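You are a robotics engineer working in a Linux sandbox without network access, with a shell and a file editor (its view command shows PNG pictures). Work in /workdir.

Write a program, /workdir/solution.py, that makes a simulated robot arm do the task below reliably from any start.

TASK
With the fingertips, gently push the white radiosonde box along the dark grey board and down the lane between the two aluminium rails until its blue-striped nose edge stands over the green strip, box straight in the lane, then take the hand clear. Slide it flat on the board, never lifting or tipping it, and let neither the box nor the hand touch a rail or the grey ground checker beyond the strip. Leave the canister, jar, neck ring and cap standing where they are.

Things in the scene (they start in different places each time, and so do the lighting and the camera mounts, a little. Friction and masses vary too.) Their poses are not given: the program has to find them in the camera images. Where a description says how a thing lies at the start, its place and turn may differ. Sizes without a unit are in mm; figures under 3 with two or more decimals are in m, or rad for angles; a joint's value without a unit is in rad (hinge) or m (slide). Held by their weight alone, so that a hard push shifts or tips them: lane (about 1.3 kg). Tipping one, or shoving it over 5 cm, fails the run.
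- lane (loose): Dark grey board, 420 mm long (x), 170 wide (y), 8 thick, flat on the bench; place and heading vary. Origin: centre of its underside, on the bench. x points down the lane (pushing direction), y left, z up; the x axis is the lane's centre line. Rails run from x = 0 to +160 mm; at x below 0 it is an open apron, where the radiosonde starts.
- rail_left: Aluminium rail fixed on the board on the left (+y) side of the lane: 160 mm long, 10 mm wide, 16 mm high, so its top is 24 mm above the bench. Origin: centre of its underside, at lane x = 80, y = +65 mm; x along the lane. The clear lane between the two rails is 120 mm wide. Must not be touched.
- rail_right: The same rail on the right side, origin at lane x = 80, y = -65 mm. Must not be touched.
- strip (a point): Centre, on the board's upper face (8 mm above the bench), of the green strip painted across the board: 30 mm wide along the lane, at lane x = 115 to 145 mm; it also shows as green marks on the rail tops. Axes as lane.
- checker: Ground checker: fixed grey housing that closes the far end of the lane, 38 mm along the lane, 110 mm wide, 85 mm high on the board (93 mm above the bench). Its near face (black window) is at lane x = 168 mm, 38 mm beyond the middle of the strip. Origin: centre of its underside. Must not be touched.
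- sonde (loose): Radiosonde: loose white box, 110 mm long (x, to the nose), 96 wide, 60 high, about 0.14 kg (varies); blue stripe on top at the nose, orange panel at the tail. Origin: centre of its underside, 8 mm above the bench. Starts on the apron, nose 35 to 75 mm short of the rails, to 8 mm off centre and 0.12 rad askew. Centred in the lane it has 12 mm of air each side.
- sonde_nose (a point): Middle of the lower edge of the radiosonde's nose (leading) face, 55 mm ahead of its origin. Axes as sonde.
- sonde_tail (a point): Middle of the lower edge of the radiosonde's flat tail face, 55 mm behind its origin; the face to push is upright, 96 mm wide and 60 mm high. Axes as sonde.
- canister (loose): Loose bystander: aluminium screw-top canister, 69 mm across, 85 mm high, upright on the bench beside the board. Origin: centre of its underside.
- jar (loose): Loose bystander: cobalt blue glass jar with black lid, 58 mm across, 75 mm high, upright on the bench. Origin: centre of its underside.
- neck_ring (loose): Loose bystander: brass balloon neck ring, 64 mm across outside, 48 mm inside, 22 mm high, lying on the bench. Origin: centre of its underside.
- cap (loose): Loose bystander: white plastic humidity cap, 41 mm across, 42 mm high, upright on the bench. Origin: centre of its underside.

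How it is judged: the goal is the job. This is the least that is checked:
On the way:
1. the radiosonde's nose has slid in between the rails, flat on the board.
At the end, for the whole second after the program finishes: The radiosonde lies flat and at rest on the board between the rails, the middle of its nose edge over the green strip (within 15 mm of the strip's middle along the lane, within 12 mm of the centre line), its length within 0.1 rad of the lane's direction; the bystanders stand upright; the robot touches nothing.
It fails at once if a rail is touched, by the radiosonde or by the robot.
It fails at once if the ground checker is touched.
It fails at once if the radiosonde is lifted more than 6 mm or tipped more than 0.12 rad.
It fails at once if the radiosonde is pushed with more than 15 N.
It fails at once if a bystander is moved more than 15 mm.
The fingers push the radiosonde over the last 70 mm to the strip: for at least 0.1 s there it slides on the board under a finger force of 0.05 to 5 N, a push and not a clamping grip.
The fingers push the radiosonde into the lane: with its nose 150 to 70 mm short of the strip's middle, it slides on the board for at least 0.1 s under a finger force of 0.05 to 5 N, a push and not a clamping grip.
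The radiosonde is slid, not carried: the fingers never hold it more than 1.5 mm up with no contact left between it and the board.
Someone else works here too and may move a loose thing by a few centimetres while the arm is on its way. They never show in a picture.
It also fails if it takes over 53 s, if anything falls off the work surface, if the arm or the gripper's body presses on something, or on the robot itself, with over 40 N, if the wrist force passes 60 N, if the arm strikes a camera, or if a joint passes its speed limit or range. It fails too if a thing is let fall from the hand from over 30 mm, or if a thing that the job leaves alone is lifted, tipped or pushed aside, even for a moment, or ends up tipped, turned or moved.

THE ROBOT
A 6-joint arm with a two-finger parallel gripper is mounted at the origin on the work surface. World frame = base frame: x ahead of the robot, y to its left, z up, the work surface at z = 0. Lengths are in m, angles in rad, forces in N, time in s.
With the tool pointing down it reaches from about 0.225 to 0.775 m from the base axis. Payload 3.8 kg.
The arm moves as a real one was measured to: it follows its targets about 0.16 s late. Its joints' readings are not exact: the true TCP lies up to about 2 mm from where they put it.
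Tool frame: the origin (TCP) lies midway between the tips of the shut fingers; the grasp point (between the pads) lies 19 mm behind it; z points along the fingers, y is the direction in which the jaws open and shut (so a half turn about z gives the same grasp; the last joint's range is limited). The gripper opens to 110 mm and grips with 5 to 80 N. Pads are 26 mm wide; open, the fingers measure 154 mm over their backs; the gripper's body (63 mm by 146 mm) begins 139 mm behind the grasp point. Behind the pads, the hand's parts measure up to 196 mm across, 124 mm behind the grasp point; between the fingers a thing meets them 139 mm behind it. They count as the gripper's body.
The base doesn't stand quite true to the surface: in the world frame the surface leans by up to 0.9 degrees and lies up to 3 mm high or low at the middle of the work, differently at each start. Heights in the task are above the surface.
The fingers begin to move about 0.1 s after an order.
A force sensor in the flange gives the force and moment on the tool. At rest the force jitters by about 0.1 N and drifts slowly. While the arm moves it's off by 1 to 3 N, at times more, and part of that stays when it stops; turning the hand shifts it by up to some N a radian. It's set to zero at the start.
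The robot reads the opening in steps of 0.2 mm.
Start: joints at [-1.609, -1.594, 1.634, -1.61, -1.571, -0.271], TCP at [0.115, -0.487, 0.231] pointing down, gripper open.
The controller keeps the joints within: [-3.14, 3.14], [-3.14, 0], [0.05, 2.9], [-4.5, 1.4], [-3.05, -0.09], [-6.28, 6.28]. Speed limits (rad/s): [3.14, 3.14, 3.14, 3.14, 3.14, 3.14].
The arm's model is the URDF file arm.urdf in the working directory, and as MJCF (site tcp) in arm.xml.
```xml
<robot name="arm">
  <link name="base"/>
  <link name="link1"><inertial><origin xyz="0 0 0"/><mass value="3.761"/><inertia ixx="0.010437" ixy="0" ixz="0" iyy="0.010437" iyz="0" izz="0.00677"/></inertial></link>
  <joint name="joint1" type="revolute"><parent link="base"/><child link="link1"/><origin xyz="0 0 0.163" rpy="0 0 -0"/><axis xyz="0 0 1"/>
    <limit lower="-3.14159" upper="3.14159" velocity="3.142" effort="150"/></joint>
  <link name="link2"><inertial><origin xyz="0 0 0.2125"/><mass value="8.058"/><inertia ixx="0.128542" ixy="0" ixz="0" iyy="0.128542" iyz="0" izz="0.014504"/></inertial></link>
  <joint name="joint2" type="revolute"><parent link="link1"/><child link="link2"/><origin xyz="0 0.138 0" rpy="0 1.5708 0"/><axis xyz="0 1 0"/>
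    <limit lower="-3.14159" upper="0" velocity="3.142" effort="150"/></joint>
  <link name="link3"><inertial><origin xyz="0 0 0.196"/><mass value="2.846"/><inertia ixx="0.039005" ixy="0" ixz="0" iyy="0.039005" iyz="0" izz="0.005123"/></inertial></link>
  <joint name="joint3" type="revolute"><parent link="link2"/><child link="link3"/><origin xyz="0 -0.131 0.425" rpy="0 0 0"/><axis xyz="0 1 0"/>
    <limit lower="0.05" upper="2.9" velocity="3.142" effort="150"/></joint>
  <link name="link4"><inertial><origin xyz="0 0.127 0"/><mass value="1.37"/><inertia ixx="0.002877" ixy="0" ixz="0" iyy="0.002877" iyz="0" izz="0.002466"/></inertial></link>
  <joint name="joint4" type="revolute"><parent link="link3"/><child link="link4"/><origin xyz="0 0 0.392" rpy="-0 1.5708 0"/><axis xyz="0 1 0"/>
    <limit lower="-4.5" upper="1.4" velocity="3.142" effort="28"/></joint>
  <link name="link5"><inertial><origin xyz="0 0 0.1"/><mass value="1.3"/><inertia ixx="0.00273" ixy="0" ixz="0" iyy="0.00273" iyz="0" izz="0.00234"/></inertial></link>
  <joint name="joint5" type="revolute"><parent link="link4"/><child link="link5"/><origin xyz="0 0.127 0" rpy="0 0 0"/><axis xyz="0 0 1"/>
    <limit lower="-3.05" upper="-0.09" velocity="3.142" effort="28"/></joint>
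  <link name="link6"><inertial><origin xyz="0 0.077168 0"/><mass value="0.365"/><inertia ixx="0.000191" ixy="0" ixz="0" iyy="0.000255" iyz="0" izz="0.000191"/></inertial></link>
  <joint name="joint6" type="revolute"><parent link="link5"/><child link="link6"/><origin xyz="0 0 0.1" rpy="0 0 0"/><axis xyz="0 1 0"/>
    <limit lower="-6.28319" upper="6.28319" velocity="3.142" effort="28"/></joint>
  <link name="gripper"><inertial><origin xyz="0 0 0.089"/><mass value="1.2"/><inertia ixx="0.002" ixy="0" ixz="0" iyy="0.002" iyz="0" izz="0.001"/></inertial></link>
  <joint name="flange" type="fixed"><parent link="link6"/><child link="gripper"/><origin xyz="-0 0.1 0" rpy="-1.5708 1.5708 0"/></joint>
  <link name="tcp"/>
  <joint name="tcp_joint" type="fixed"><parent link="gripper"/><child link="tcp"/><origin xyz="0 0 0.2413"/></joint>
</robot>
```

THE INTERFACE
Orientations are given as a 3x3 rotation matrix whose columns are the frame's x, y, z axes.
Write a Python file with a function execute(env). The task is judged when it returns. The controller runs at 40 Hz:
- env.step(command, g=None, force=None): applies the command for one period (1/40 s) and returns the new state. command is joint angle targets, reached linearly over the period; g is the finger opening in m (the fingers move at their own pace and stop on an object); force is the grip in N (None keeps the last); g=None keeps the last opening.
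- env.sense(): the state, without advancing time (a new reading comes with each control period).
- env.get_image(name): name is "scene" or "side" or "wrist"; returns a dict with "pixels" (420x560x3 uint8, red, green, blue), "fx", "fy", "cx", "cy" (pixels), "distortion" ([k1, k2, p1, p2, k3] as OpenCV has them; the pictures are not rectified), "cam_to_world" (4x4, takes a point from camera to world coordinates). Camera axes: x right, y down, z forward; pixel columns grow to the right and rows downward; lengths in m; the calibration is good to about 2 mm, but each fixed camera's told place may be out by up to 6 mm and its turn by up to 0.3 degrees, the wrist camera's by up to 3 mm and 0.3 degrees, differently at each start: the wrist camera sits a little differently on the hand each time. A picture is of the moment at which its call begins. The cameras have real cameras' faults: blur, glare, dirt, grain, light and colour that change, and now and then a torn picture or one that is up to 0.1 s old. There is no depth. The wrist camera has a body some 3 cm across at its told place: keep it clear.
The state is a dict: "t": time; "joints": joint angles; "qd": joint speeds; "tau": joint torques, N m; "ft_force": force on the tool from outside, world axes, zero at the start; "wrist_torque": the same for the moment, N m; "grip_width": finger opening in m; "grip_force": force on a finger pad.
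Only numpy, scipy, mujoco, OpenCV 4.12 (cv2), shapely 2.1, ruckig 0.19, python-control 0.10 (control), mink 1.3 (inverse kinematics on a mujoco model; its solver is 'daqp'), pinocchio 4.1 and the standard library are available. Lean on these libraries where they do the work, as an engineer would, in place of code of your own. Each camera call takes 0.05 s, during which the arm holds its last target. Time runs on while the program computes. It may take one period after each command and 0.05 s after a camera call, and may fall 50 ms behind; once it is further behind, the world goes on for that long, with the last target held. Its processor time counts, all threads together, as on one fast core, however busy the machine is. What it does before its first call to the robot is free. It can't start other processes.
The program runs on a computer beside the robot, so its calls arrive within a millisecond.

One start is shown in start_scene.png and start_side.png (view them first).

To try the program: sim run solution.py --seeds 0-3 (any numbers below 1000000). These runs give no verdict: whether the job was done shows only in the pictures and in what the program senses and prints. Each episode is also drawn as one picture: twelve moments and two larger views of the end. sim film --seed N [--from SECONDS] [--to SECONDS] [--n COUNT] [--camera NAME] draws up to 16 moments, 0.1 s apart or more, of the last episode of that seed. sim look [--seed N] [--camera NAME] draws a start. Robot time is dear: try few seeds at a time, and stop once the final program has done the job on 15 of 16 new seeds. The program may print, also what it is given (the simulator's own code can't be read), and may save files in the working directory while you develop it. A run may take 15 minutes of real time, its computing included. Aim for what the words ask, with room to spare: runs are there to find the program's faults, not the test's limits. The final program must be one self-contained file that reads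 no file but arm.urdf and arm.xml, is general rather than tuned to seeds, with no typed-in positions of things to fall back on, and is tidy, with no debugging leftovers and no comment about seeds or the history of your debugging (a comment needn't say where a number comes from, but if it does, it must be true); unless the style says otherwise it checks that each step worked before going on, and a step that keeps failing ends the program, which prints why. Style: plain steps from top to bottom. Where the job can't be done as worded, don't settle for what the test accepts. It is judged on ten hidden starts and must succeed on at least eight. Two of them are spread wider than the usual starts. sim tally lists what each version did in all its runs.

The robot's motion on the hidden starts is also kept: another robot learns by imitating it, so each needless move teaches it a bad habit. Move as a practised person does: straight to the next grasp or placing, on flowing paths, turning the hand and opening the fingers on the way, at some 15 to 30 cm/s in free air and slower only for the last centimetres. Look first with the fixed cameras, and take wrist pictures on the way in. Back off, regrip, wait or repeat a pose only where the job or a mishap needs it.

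View /workdir/start_scene.png

View /workdir/start_side.png

```bash
cd /workdir; ls -la; cat arm.xml; sim --help; nproc
```

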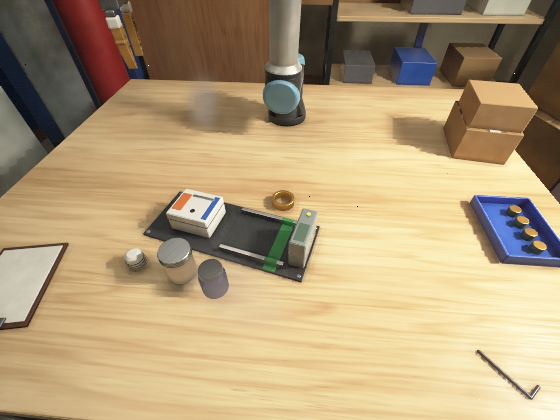

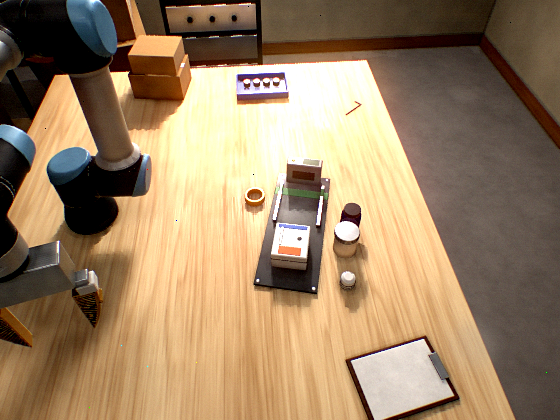

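```text
total 660
drwxr-xr-x  3 agent agent   4096 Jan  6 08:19 .
drwxr-xr-x 23 root  root    4096 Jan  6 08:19 ..
-rw-r--r--  1 agent agent   2853 Jan  1  1970 arm.urdf
-rw-r--r--  1 agent agent   1907 Jan  1  1970 arm.xml
drwxr-xr-x  2 agent agent   4096 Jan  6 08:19 pics
-rw-r--r--  1 agent agent 283966 Jan  1  1970 start_scene.png
-rw-r--r--  1 agent agent 365121 Jan  1  1970 start_side.png
<mujoco model="arm">
  <compiler angle="radian" eulerseq="XYZ"/>
  <worldbody>
    <body name="link1" pos="0 0 0.163" euler="0 0 -0">
      <joint name="joint1" axis="0 0 1" range="-3.14159 3.14159" armature="2.93"/>
      <inertial pos="0 0 0" mass="3.761" fullinertia="0.010437 0.010437 0.00677 0 0 0"/>
      <body name="link2" pos="0 0.138 0" euler="0 1.5708 0">
        <joint name="joint2" axis="0 1 0" range="-3.14159 0" armature="2.94"/>
        <inertial pos="0 0 0.2125" mass="8.058" fullinertia="0.128542 0.128542 0.014504 0 0 0"/>
        <body name="link3" pos="0 -0.131 0.425" euler="0 0 0">
          <joint name="joint3" axis="0 1 0" range="0.05 2.9" armature="2.6"/>
          <inertial pos="0 0 0.196" mass="2.846" fullinertia="0.039005 0.039005 0.005123 0 0 0"/>
          <body name="link4" pos="0 0 0.392" euler="-0 1.5708 0">
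            <joint name="joint4" axis="0 1 0" range="-4.5 1.4" armature="0.307"/>
            <inertial pos="0 0.127 0" mass="1.37" fullinertia="0.002877 0.002877 0.002466 0 0 0"/>
            <body name="link5" pos="0 0.127 0" euler="0 0 0">
              <joint name="joint5" axis="0 0 1" range="-3.05 -0.09" armature="0.302"/>
              <inertial pos="0 0 0.1" mass="1.3" fullinertia="0.00273 0.00273 0.00234 0 0 0"/>
              <body name="link6" pos="0 0 0.1" euler="0 0 0">
                <joint name="joint6" axis="0 1 0" range="-6.28319 6.28319" armature="0.292"/>
                <inertial pos="0 0.077168 0" mass="0.365" fullinertia="0.000191 0.000255 0.000191 0 0 0"/>
                <body name="gripper" pos="-0 0.1 0" euler="-1.5708 1.5708 0">
                  <inertial pos="0 0 0.089" mass="1.2" diaginertia="0.002 0.002 0.001"/>
                  <site name="tcp" pos="0 0 0.2413"/>
                </body>
              </body>
            </body>
          </body>
        </body>
      </body>
    </body>
  </worldbody>
</mujoco>usage: sim [-h] {run,look,film,tally} ...

positional arguments:
  {run,look,film,tally}

options:
  -h, --help            show this help message and exit
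4
```

```bash
cd /workdir; for c in run look film tally; do sim $c --help; done; sim look --seed 1; sim look --seed 1 --camera wrist; ls pics; python -c "import matplotlib; print('mpl')"
```

```text
usage: sim run [-h] [--seeds SEEDS] [--film] program

positional arguments:
  program

options:
  -h, --help     show this help message and exit
  --seeds SEEDS
  --film
usage: sim look [-h] [--seed SEED] [--camera CAMERA]

options:
  -h, --help       show this help message and exit
  --seed SEED
  --camera CAMERA
usage: sim film [-h] [--seed SEED] [--from START] [--to STOP] [--n N]
                [--camera CAMERA]

options:
  -h, --help       show this help message and exit
  --seed SEED
  --from START
  --to STOP
  --n N
  --camera CAMERA
usage: sim tally [-h] [program]

positional arguments:
  program

options:
  -h, --help  show this help message and exit
picture: /workdir/pics/look_1.png
picture: /workdir/pics/look_2.png
look_1.png
look_2.png
mpl
```

```bash
cd /workdir; mkdir -p data; cat > cap.py <<'E'
import numpy as np, pickle, os, glob
def execute(env):
    n=len(glob.glob('data/c*.pkl'))
    out=[(c,env.get_image(c)) for c in ['scene','side','scene','side','scene','side','wrist']]
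    s=env.sense()
    pickle.dump((out,s),open('data/c%02d.pkl'%n,'wb'))
    if n==0:
        print(s)
        for c,i in out[-3:]: print(c,{k:v for k,v in i.items() if k!='pixels'})
E
sim run cap.py --seeds 0-7; ls data pics
```

View /workdir/pics/look_2.png

```text
seed 0: ran (1.65 s)
  peaks (forces smoothed over 0.04 s; joint_speed as a share of its limit): {'wrist_N': 0.02, 'joint_speed': 0.0}
  printed:
    {'t': 0.35, 'joints': array([-1.609308, -1.594284,  1.633776, -1.61028 , -1.570812, -0.27132 ]), 'qd': array([-0.00022794, -0.00191878, -0.00071697, -0.00097512, -0.00053436,
            0.00082627]), 'tau': array([-1.45601333e-01, -2.30943122e+01, -2.45858484e+01, -2.85662484e+00,
           -1.75692986e-02,  2.03776520e-03]), 'ft_force': array([0.08718849, 0.21635755, 0.04561145]), 'wrist_torque': array([-0.00236498,  0.00360763, -0.00066664]), 'grip_force': 0.0, 'grip_width': 0.110446}
    scene {'fx': 290.6166666666667, 'fy': 290.6166666666667, 'cx': 279.5, 'cy': 209.5, 'distortion': array([0.0016, 0.    , 0.    , 0.    , 0.    ]), 'cam_to_world': array([[-0.08781411,  0.73328482, -0.67422701,  1.06548693],
           [ 0.99602834,  0.07462669, -0.04856336,  0.05426449],
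           [ 0.01470456, -0.67581376, -0.73692574,  0.60963696],
           [ 0.        ,  0.        ,  0.        ,  1.        ]])}
    side {'fx': 428.39124999999996, 'fy': 428.39124999999996, 'cx': 276.79625000000004, 'cy': 189.97875, 'distortion': array([0., 0., 0., 0., 0.]), 'cam_to_world': array([[ 0.99693279, -0.05427932,  0.0563806 ,  0.47906491],
           [-0.07815465, -0.72828075,  0.68080761, -0.89454089],
           [ 0.00410713, -0.68312583, -0.73028914,  1.00572654],
           [ 0.        ,  0.        ,  0.        ,  1.        ]])}
    wrist {'fx': 381.82666666666665, 'fy': 382.95833333333337, 'cx': 279.5, 'cy': 209.5, 'distortion': array([-0.07777,  0.055  ,  0.     ,  0.     ,  0.     ]), 'cam_to_world': array([[-9.72958033e-01, -2.24591410e-01, -5.39570727e-02,
             1.32856442e-01],
           [-2.30980856e-01,  9.45311748e-01,  2.30290129e-01,
            -5.64016090e-01],
           [-7.14930036e-04,  2.36525682e-01, -9.71624974e-01,
             4.52840723e-01],
           [ 0.00000000e+00,  0.00000000e+00,  0.00000000e+00,
             1.00000000e+00]])}
seed 1: ran (1.65 s)
  peaks (forces smoothed over 0.04 s; joint_speed as a share of its limit): {'wrist_N': 0.03, 'joint_speed': 0.0}
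  printed:
    {'t': 0.35, 'joints': array([-1.609308, -1.594296,  1.633812, -1.610292, -1.570812, -0.271308]), 'qd': array([ 0.00041307, -0.00037156, -0.00076674, -0.00179256, -0.00018849,
            0.00028116]), 'tau': array([ 3.00093176e-01, -2.33909107e+01, -2.45893093e+01, -2.86075096e+00,
            9.78998394e-04,  4.88320236e-03]), 'ft_force': array([-0.05967468,  0.16924096,  0.18958021]), 'wrist_torque': array([ 0.00854653, -0.00804038, -0.00254435]), 'grip_force': 0.0, 'grip_width': 0.110446}
    scene {'fx': 290.6166666666667, 'fy': 290.6166666666667, 'cx': 279.5, 'cy': 209.5, 'distortion': array([0.0016, 0.    , 0.    , 0.    , 0.    ]), 'cam_to_world': array([[-0.0292357 ,  0.70725139, -0.70635738,  1.07512733],
           [ 0.99954833,  0.02560469, -0.01573359,  0.03840262],
           [ 0.00695845, -0.70649832, -0.70768051,  0.56167725],
           [ 0.        ,  0.        ,  0.        ,  1.        ]])}
    side {'fx': 428.39124999999996, 'fy': 428.39124999999996, 'cx': 276.79625000000004, 'cy': 189.97875, 'distortion': array([0., 0., 0., 0., 0.]), 'cam_to_world': array([[ 0.99400105, -0.09906966,  0.04633701,  0.49111463],
           [-0.10463292, -0.73803668,  0.66659869, -0.87094039],
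           [-0.0318413 , -0.66744817, -0.74397518,  1.02635234],
           [ 0.        ,  0.        ,  0.        ,  1.        ]])}
    wrist {'fx': 381.82666666666665, 'fy': 382.95833333333337, 'cx': 279.5, 'cy': 209.5, 'distortion': array([-0.07777,  0.055  ,  0.     ,  0.     ,  0.     ]), 'cam_to_world': array([[-9.72958122e-01, -2.24591147e-01, -5.39565504e-02,
             1.32855161e-01],
           [-2.30980477e-01,  9.45311880e-01,  2.30289967e-01,
            -5.64016301e-01],
           [-7.15319553e-04,  2.36525403e-01, -9.71625042e-01,
             4.52840666e-01],
           [ 0.00000000e+00,  0.00000000e+00,  0.00000000e+00,
             1.00000000e+00]])}
seed 2: ran (1.65 s)
  peaks (forces smoothed over 0.04 s; joint_speed as a share of its limit): {'wrist_N': 0.03, 'joint_speed': 0.0}
  printed:
    {'t': 0.35, 'joints': array([-1.60932 , -1.594308,  1.633776, -1.610316, -1.570776, -0.271284]), 'qd': array([-1.79801364e-04, -3.59667393e-04, -7.15807932e-04,  1.71461587e-05,
            1.30242490e-03, -4.30529551e-04]), 'tau': array([-2.28638049e-01, -2.29837397e+01, -2.46432421e+01, -2.86611146e+00,
           -9.27549240e-03,  6.36047619e-02]), 'ft_force': array([ 0.08439706, -0.18462401,  0.02951154]), 'wrist_torque': array([-0.0063491 ,  0.0072573 , -0.01036482]), 'grip_force': 0.0, 'grip_width': 0.110446}
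    scene {'fx': 290.6166666666667, 'fy': 290.6166666666667, 'cx': 279.5, 'cy': 209.5, 'distortion': array([0.0016, 0.    , 0.    , 0.    , 0.    ]), 'cam_to_world': array([[-0.10158766,  0.72635525, -0.67977055,  1.08306371],
           [ 0.99481466,  0.0708255 , -0.07298995,  0.05933742],
           [-0.00487155, -0.68366059, -0.72978385,  0.59383241],
           [ 0.        ,  0.        ,  0.        ,  1.        ]])}
    side {'fx': 428.39124999999996, 'fy': 428.39124999999996, 'cx': 276.79625000000004, 'cy': 189.97875, 'distortion': array([0., 0., 0., 0., 0.]), 'cam_to_world': array([[ 0.99550927, -0.06250469,  0.07109464,  0.47189877],
           [-0.09390662, -0.74686982,  0.65830617, -0.87869276],
           [ 0.01195122, -0.66202615, -0.74938544,  1.0367342 ],
           [ 0.        ,  0.        ,  0.        ,  1.        ]])}
    wrist {'fx': 381.82666666666665, 'fy': 382.95833333333337, 'cx': 279.5, 'cy': 209.5, 'distortion': array([-0.07777,  0.055  ,  0.     ,  0.     ,  0.     ]), 'cam_to_world': array([[-9.72958074e-01, -2.24591222e-01, -5.39571010e-02,
             1.32855896e-01],
           [-2.30980681e-01,  9.45311806e-01,  2.30290067e-01,
            -5.64017055e-01],
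           [-7.14843107e-04,  2.36525628e-01, -9.71624987e-01,
             4.52839572e-01],
           [ 0.00000000e+00,  0.00000000e+00,  0.00000000e+00,
             1.00000000e+00]])}
seed 3: ran (1.65 s)
  peaks (forces smoothed over 0.04 s; joint_speed as a share of its limit): {'wrist_N': 0.02, 'joint_speed': 0.0}
  printed:
    {'t': 0.35, 'joints': array([-1.609284, -1.59432 ,  1.6338  , -1.61028 , -1.570812, -0.271296]), 'qd': array([-0.0017401 ,  0.00016651, -0.00081415, -0.00015138, -0.0011979 ,
           -0.00050072]), 'tau': array([ -0.43669197, -23.25797134, -24.5871531 ,  -2.87024375,
            -0.05010244,  -0.05306124]), 'ft_force': array([-0.06737008,  0.00527148,  0.06594083]), 'wrist_torque': array([ 0.00457382, -0.01482583, -0.01391417]), 'grip_force': 0.0, 'grip_width': 0.110446}
    scene {'fx': 290.6166666666667, 'fy': 290.6166666666667, 'cx': 279.5, 'cy': 209.5, 'distortion': array([0.0016, 0.    , 0.    , 0.    , 0.    ]), 'cam_to_world': array([[-0.07896013,  0.73789859, -0.67027679,  1.07497869],
           [ 0.99687403,  0.05660477, -0.05511861,  0.04749524],
           [-0.00273108, -0.6725337 , -0.74006146,  0.59952589],
           [ 0.        ,  0.        ,  0.        ,  1.        ]])}
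    side {'fx': 428.39124999999996, 'fy': 428.39124999999996, 'cx': 276.79625000000004, 'cy': 189.97875, 'distortion': array([0., 0., 0., 0., 0.]), 'cam_to_world': array([[ 0.99580911, -0.05111379,  0.07583934,  0.44334789],
           [-0.0888041 , -0.73865544,  0.66820803, -0.86660852],
           [ 0.0218645 , -0.67214248, -0.74009893,  1.00371544],
           [ 0.        ,  0.        ,  0.        ,  1.        ]])}
    wrist {'fx': 381.82666666666665, 'fy': 382.95833333333337, 'cx': 279.5, 'cy': 209.5, 'distortion': array([-0.07777,  0.055  ,  0.     ,  0.     ,  0.     ]), 'cam_to_world': array([[-9.72958130e-01, -2.24591242e-01, -5.39560215e-02,
             1.32856390e-01],
           [-2.30980445e-01,  9.45311915e-01,  2.30289857e-01,
            -5.64016065e-01],
           [-7.15815021e-04,  2.36525175e-01, -9.71625097e-01,
             4.52840928e-01],
           [ 0.00000000e+00,  0.00000000e+00,  0.00000000e+00,
             1.00000000e+00]])}
seed 4: ran (1.65 s)
  peaks (forces smoothed over 0.04 s; joint_speed as a share of its limit): {'wrist_N': 0.03, 'joint_speed': 0.0}
seed 5: ran (1.65 s)
  peaks (forces smoothed over 0.04 s; joint_speed as a share of its limit): {'wrist_N': 0.03, 'joint_speed': 0.0}
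seed 6: ran (1.65 s)
  peaks (forces smoothed over 0.04 s; joint_speed as a share of its limit): {'wrist_N': 0.03, 'joint_speed': 0.0}
seed 7: ran (1.65 s)
  peaks (forces smoothed over 0.04 s; joint_speed as a share of its limit): {'wrist_N': 0.04, 'joint_speed': 0.0}
8 run
data:
c00.pkl
c01.pkl

pics:
look_1.png
look_2.png
```

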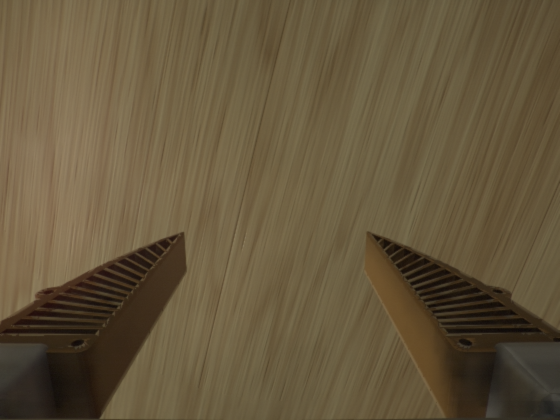

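```bash
cd /workdir; rm data/*; cat > cap.py <<'E'
import numpy as np, pickle
def execute(env):
    out=[(c,env.get_image(c)) for c in ['scene','side','scene','side','scene','side','wrist']]
    key='%05d'%(abs(out[0][1]['cam_to_world'][0,3])*1e7%1e5)
    pickle.dump(out,open('data/c%s.pkl'%key,'wb')); print(key)
E
sim run cap.py --seeds 0-11 | grep -v peaks | paste - - -; cat > mont.py <<'E'
import pickle,glob,cv2,numpy as np
fs=sorted(glob.glob('data/c*.pkl'))
for k,nm in enumerate(['scene','side']):
    ims=[]
    for f in fs:
        im=pickle.load(open(f,'rb'))[k][1]['pixels'][:,:,::-1].copy(); cv2.putText(im,f[6:11],(5,20),0,.6,(0,255,255),2); ims.append(im)
    cv2.imwrite(f'pics/m_{nm}.png',np.vstack([np.hstack(ims[i:i+3]) for i in range(0,12,3)]))
E
python mont.py
```

View /workdir/pics/m_scene.png

View /workdir/pics/m_side.png

```text
seed 0: ran (1.65 s)	  printed:	    54869
seed 1: ran (1.65 s)	  printed:	    51273
seed 2: ran (1.65 s)	  printed:	    30637
seed 3: ran (1.65 s)	  printed:	    49786
seed 4: ran (1.65 s)	  printed:	    66554
seed 5: ran (1.65 s)	  printed:	    18181
seed 6: ran (1.65 s)	  printed:	    33845
seed 7: ran (1.65 s)	  printed:	    55541
seed 8: ran (1.65 s)	  printed:	    15737
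seed 9: ran (1.65 s)	  printed:	    86716
seed 10: ran (1.65 s)	  printed:	    44890
seed 11: ran (1.65 s)	  printed:	    66111
12 run
```

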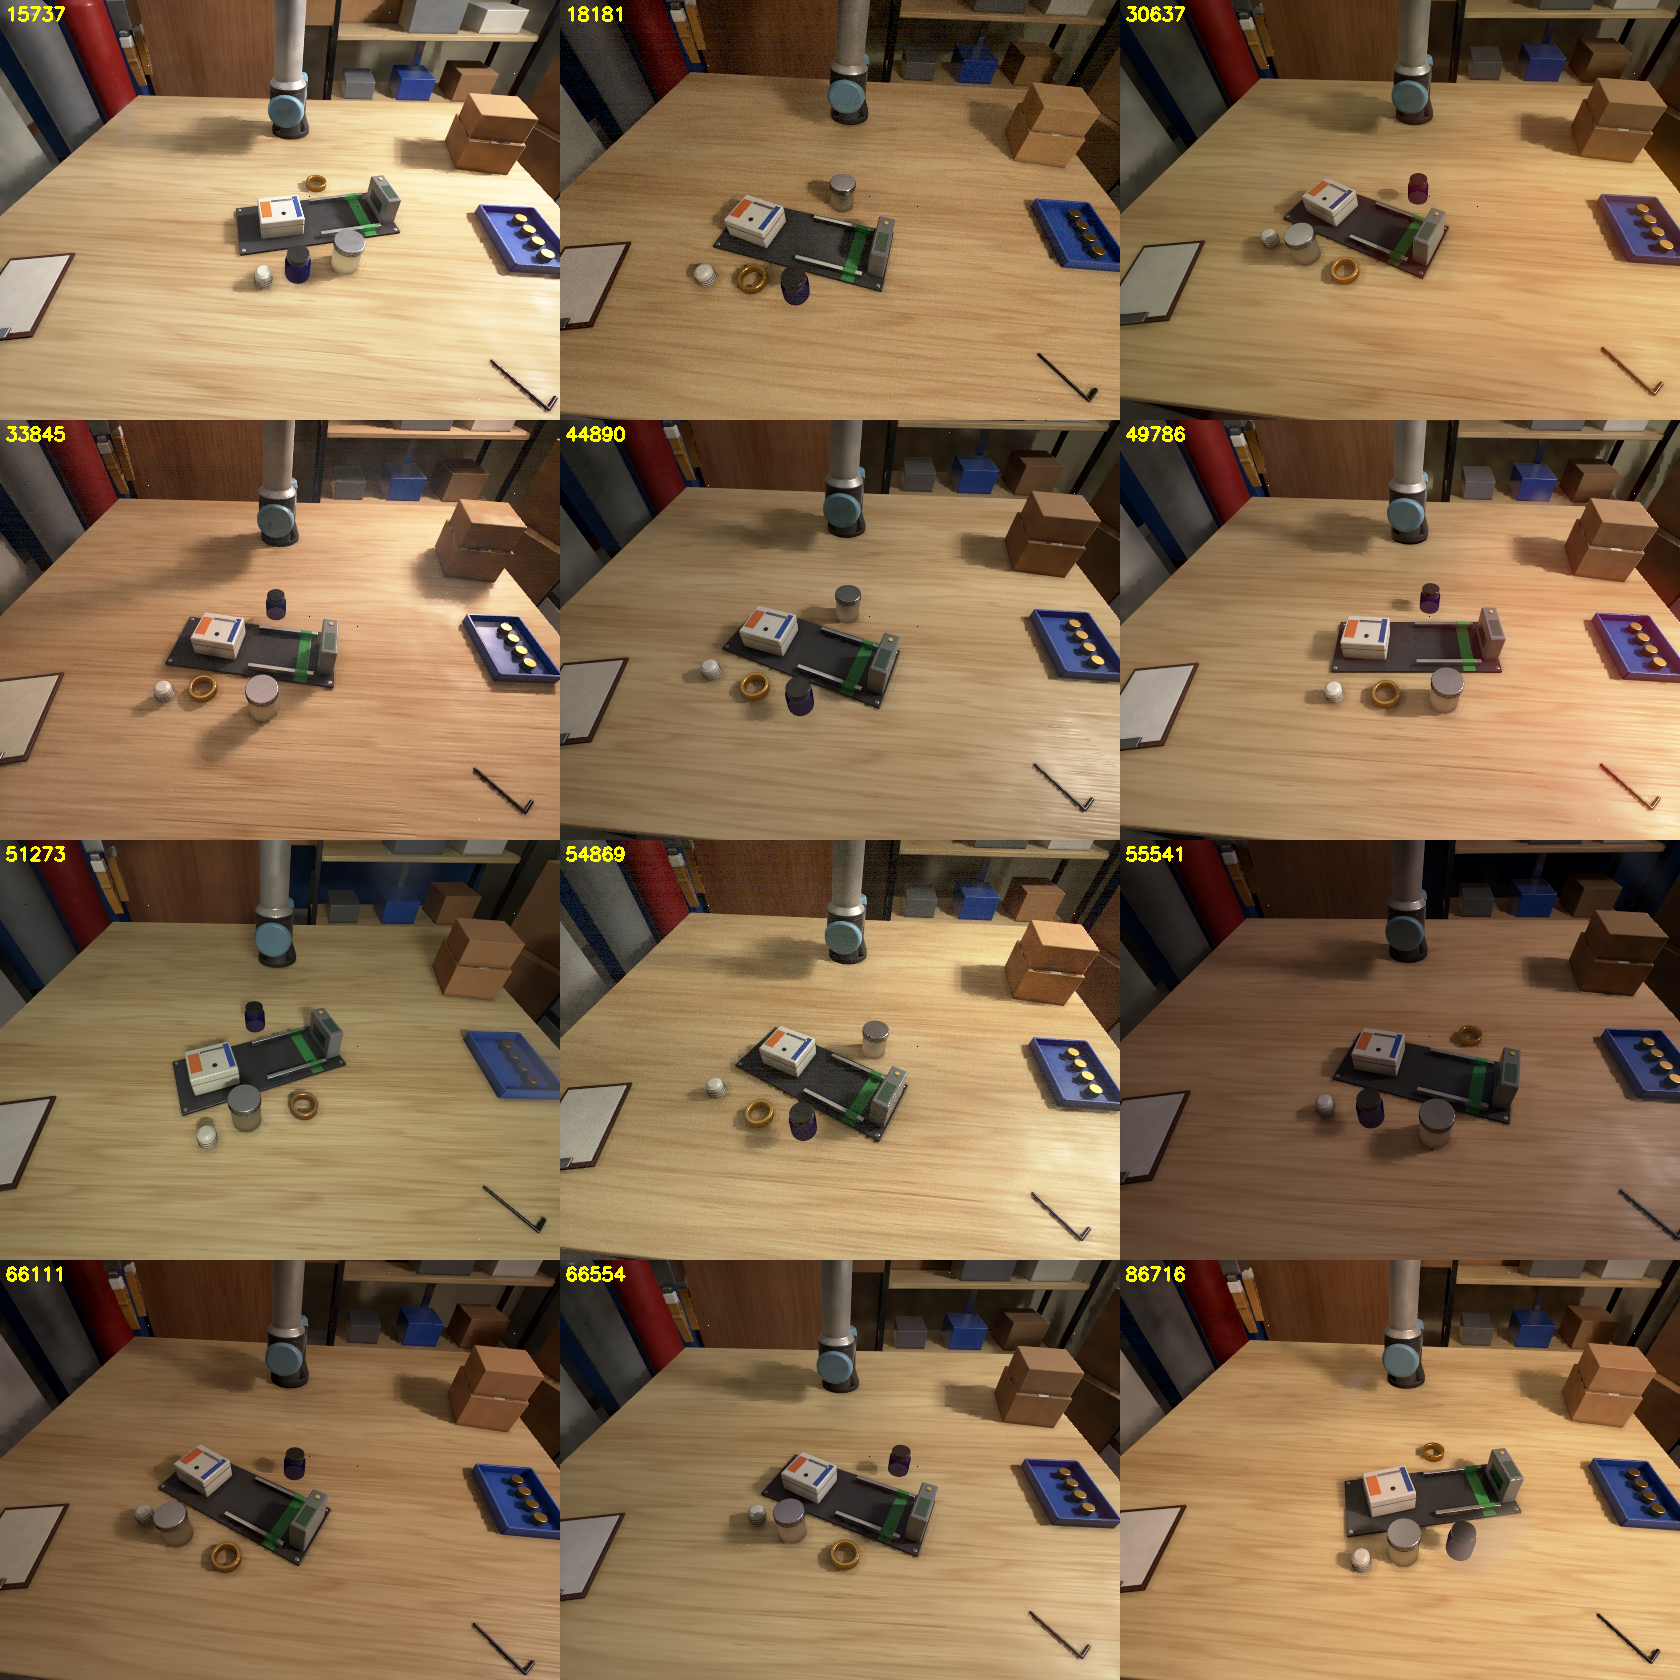

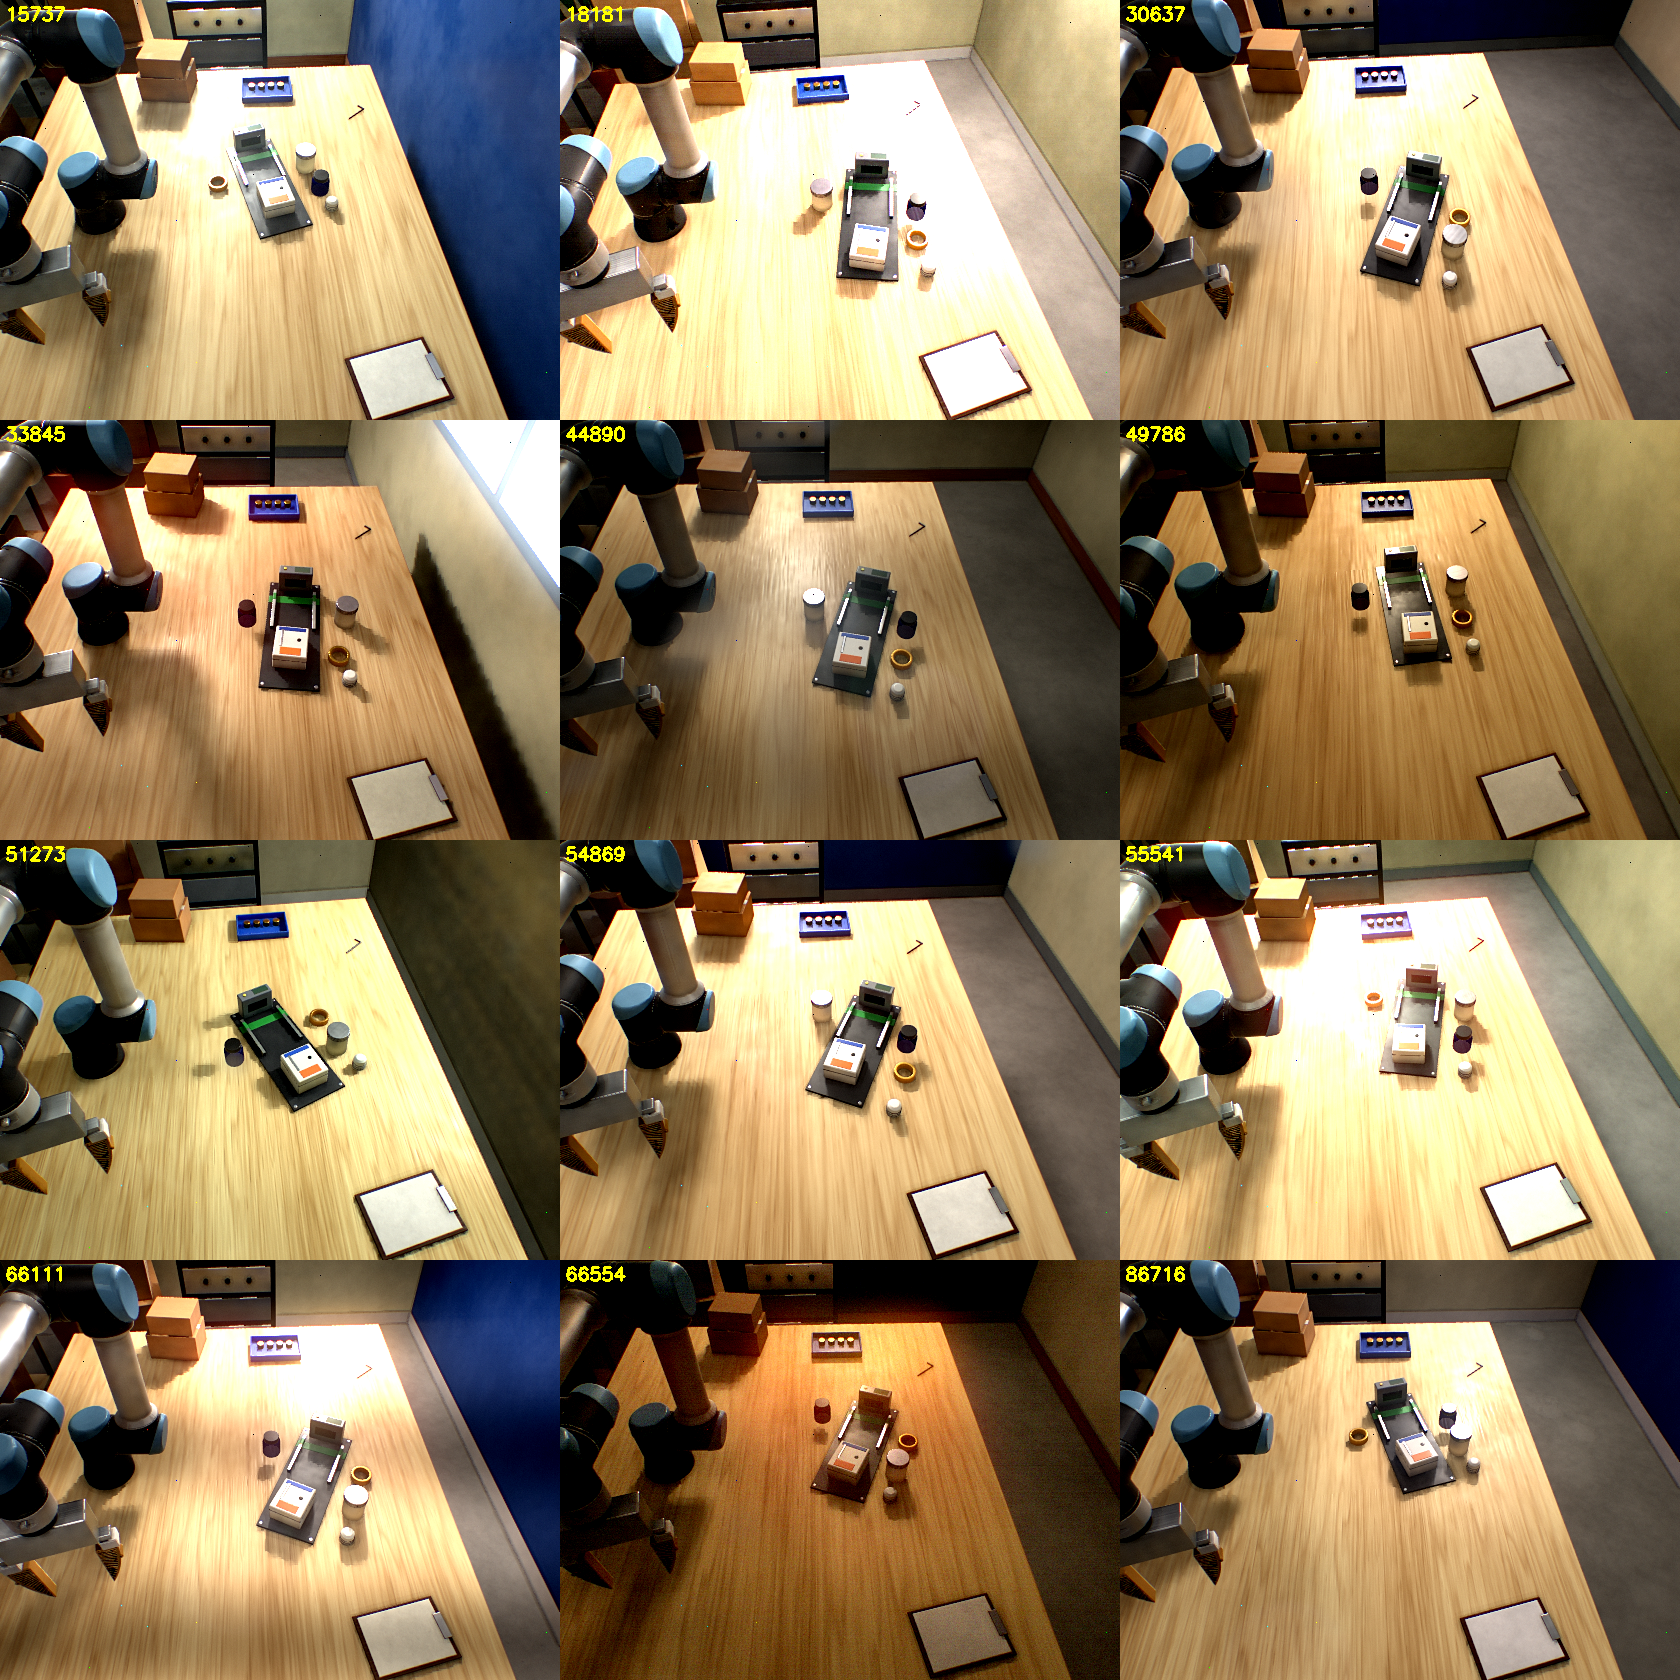

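```bash
cd /workdir; cat > z.py <<'E'
import pickle,cv2,numpy as np
r=[]
for f,k,(x,y) in [('49786',0,(200,170)),('49786',1,(200,115)),('51273',0,(160,155)),('51273',1,(190,135))]:
    d=pickle.load(open(f'data/c{f}.pkl','rb'))
    im=np.median([d[k+i][1]['pixels'] for i in (0,2,4)],0).astype(np.uint8)[:,:,::-1]
    r.append(cv2.resize(im[y:y+140,x:x+200],None,fx=4,fy=4,interpolation=cv2.INTER_CUBIC))
cv2.imwrite('pics/z.png',np.vstack([np.hstack(r[:2]),np.hstack(r[2:])]))
E
python z.py
```

View /workdir/pics/z.png

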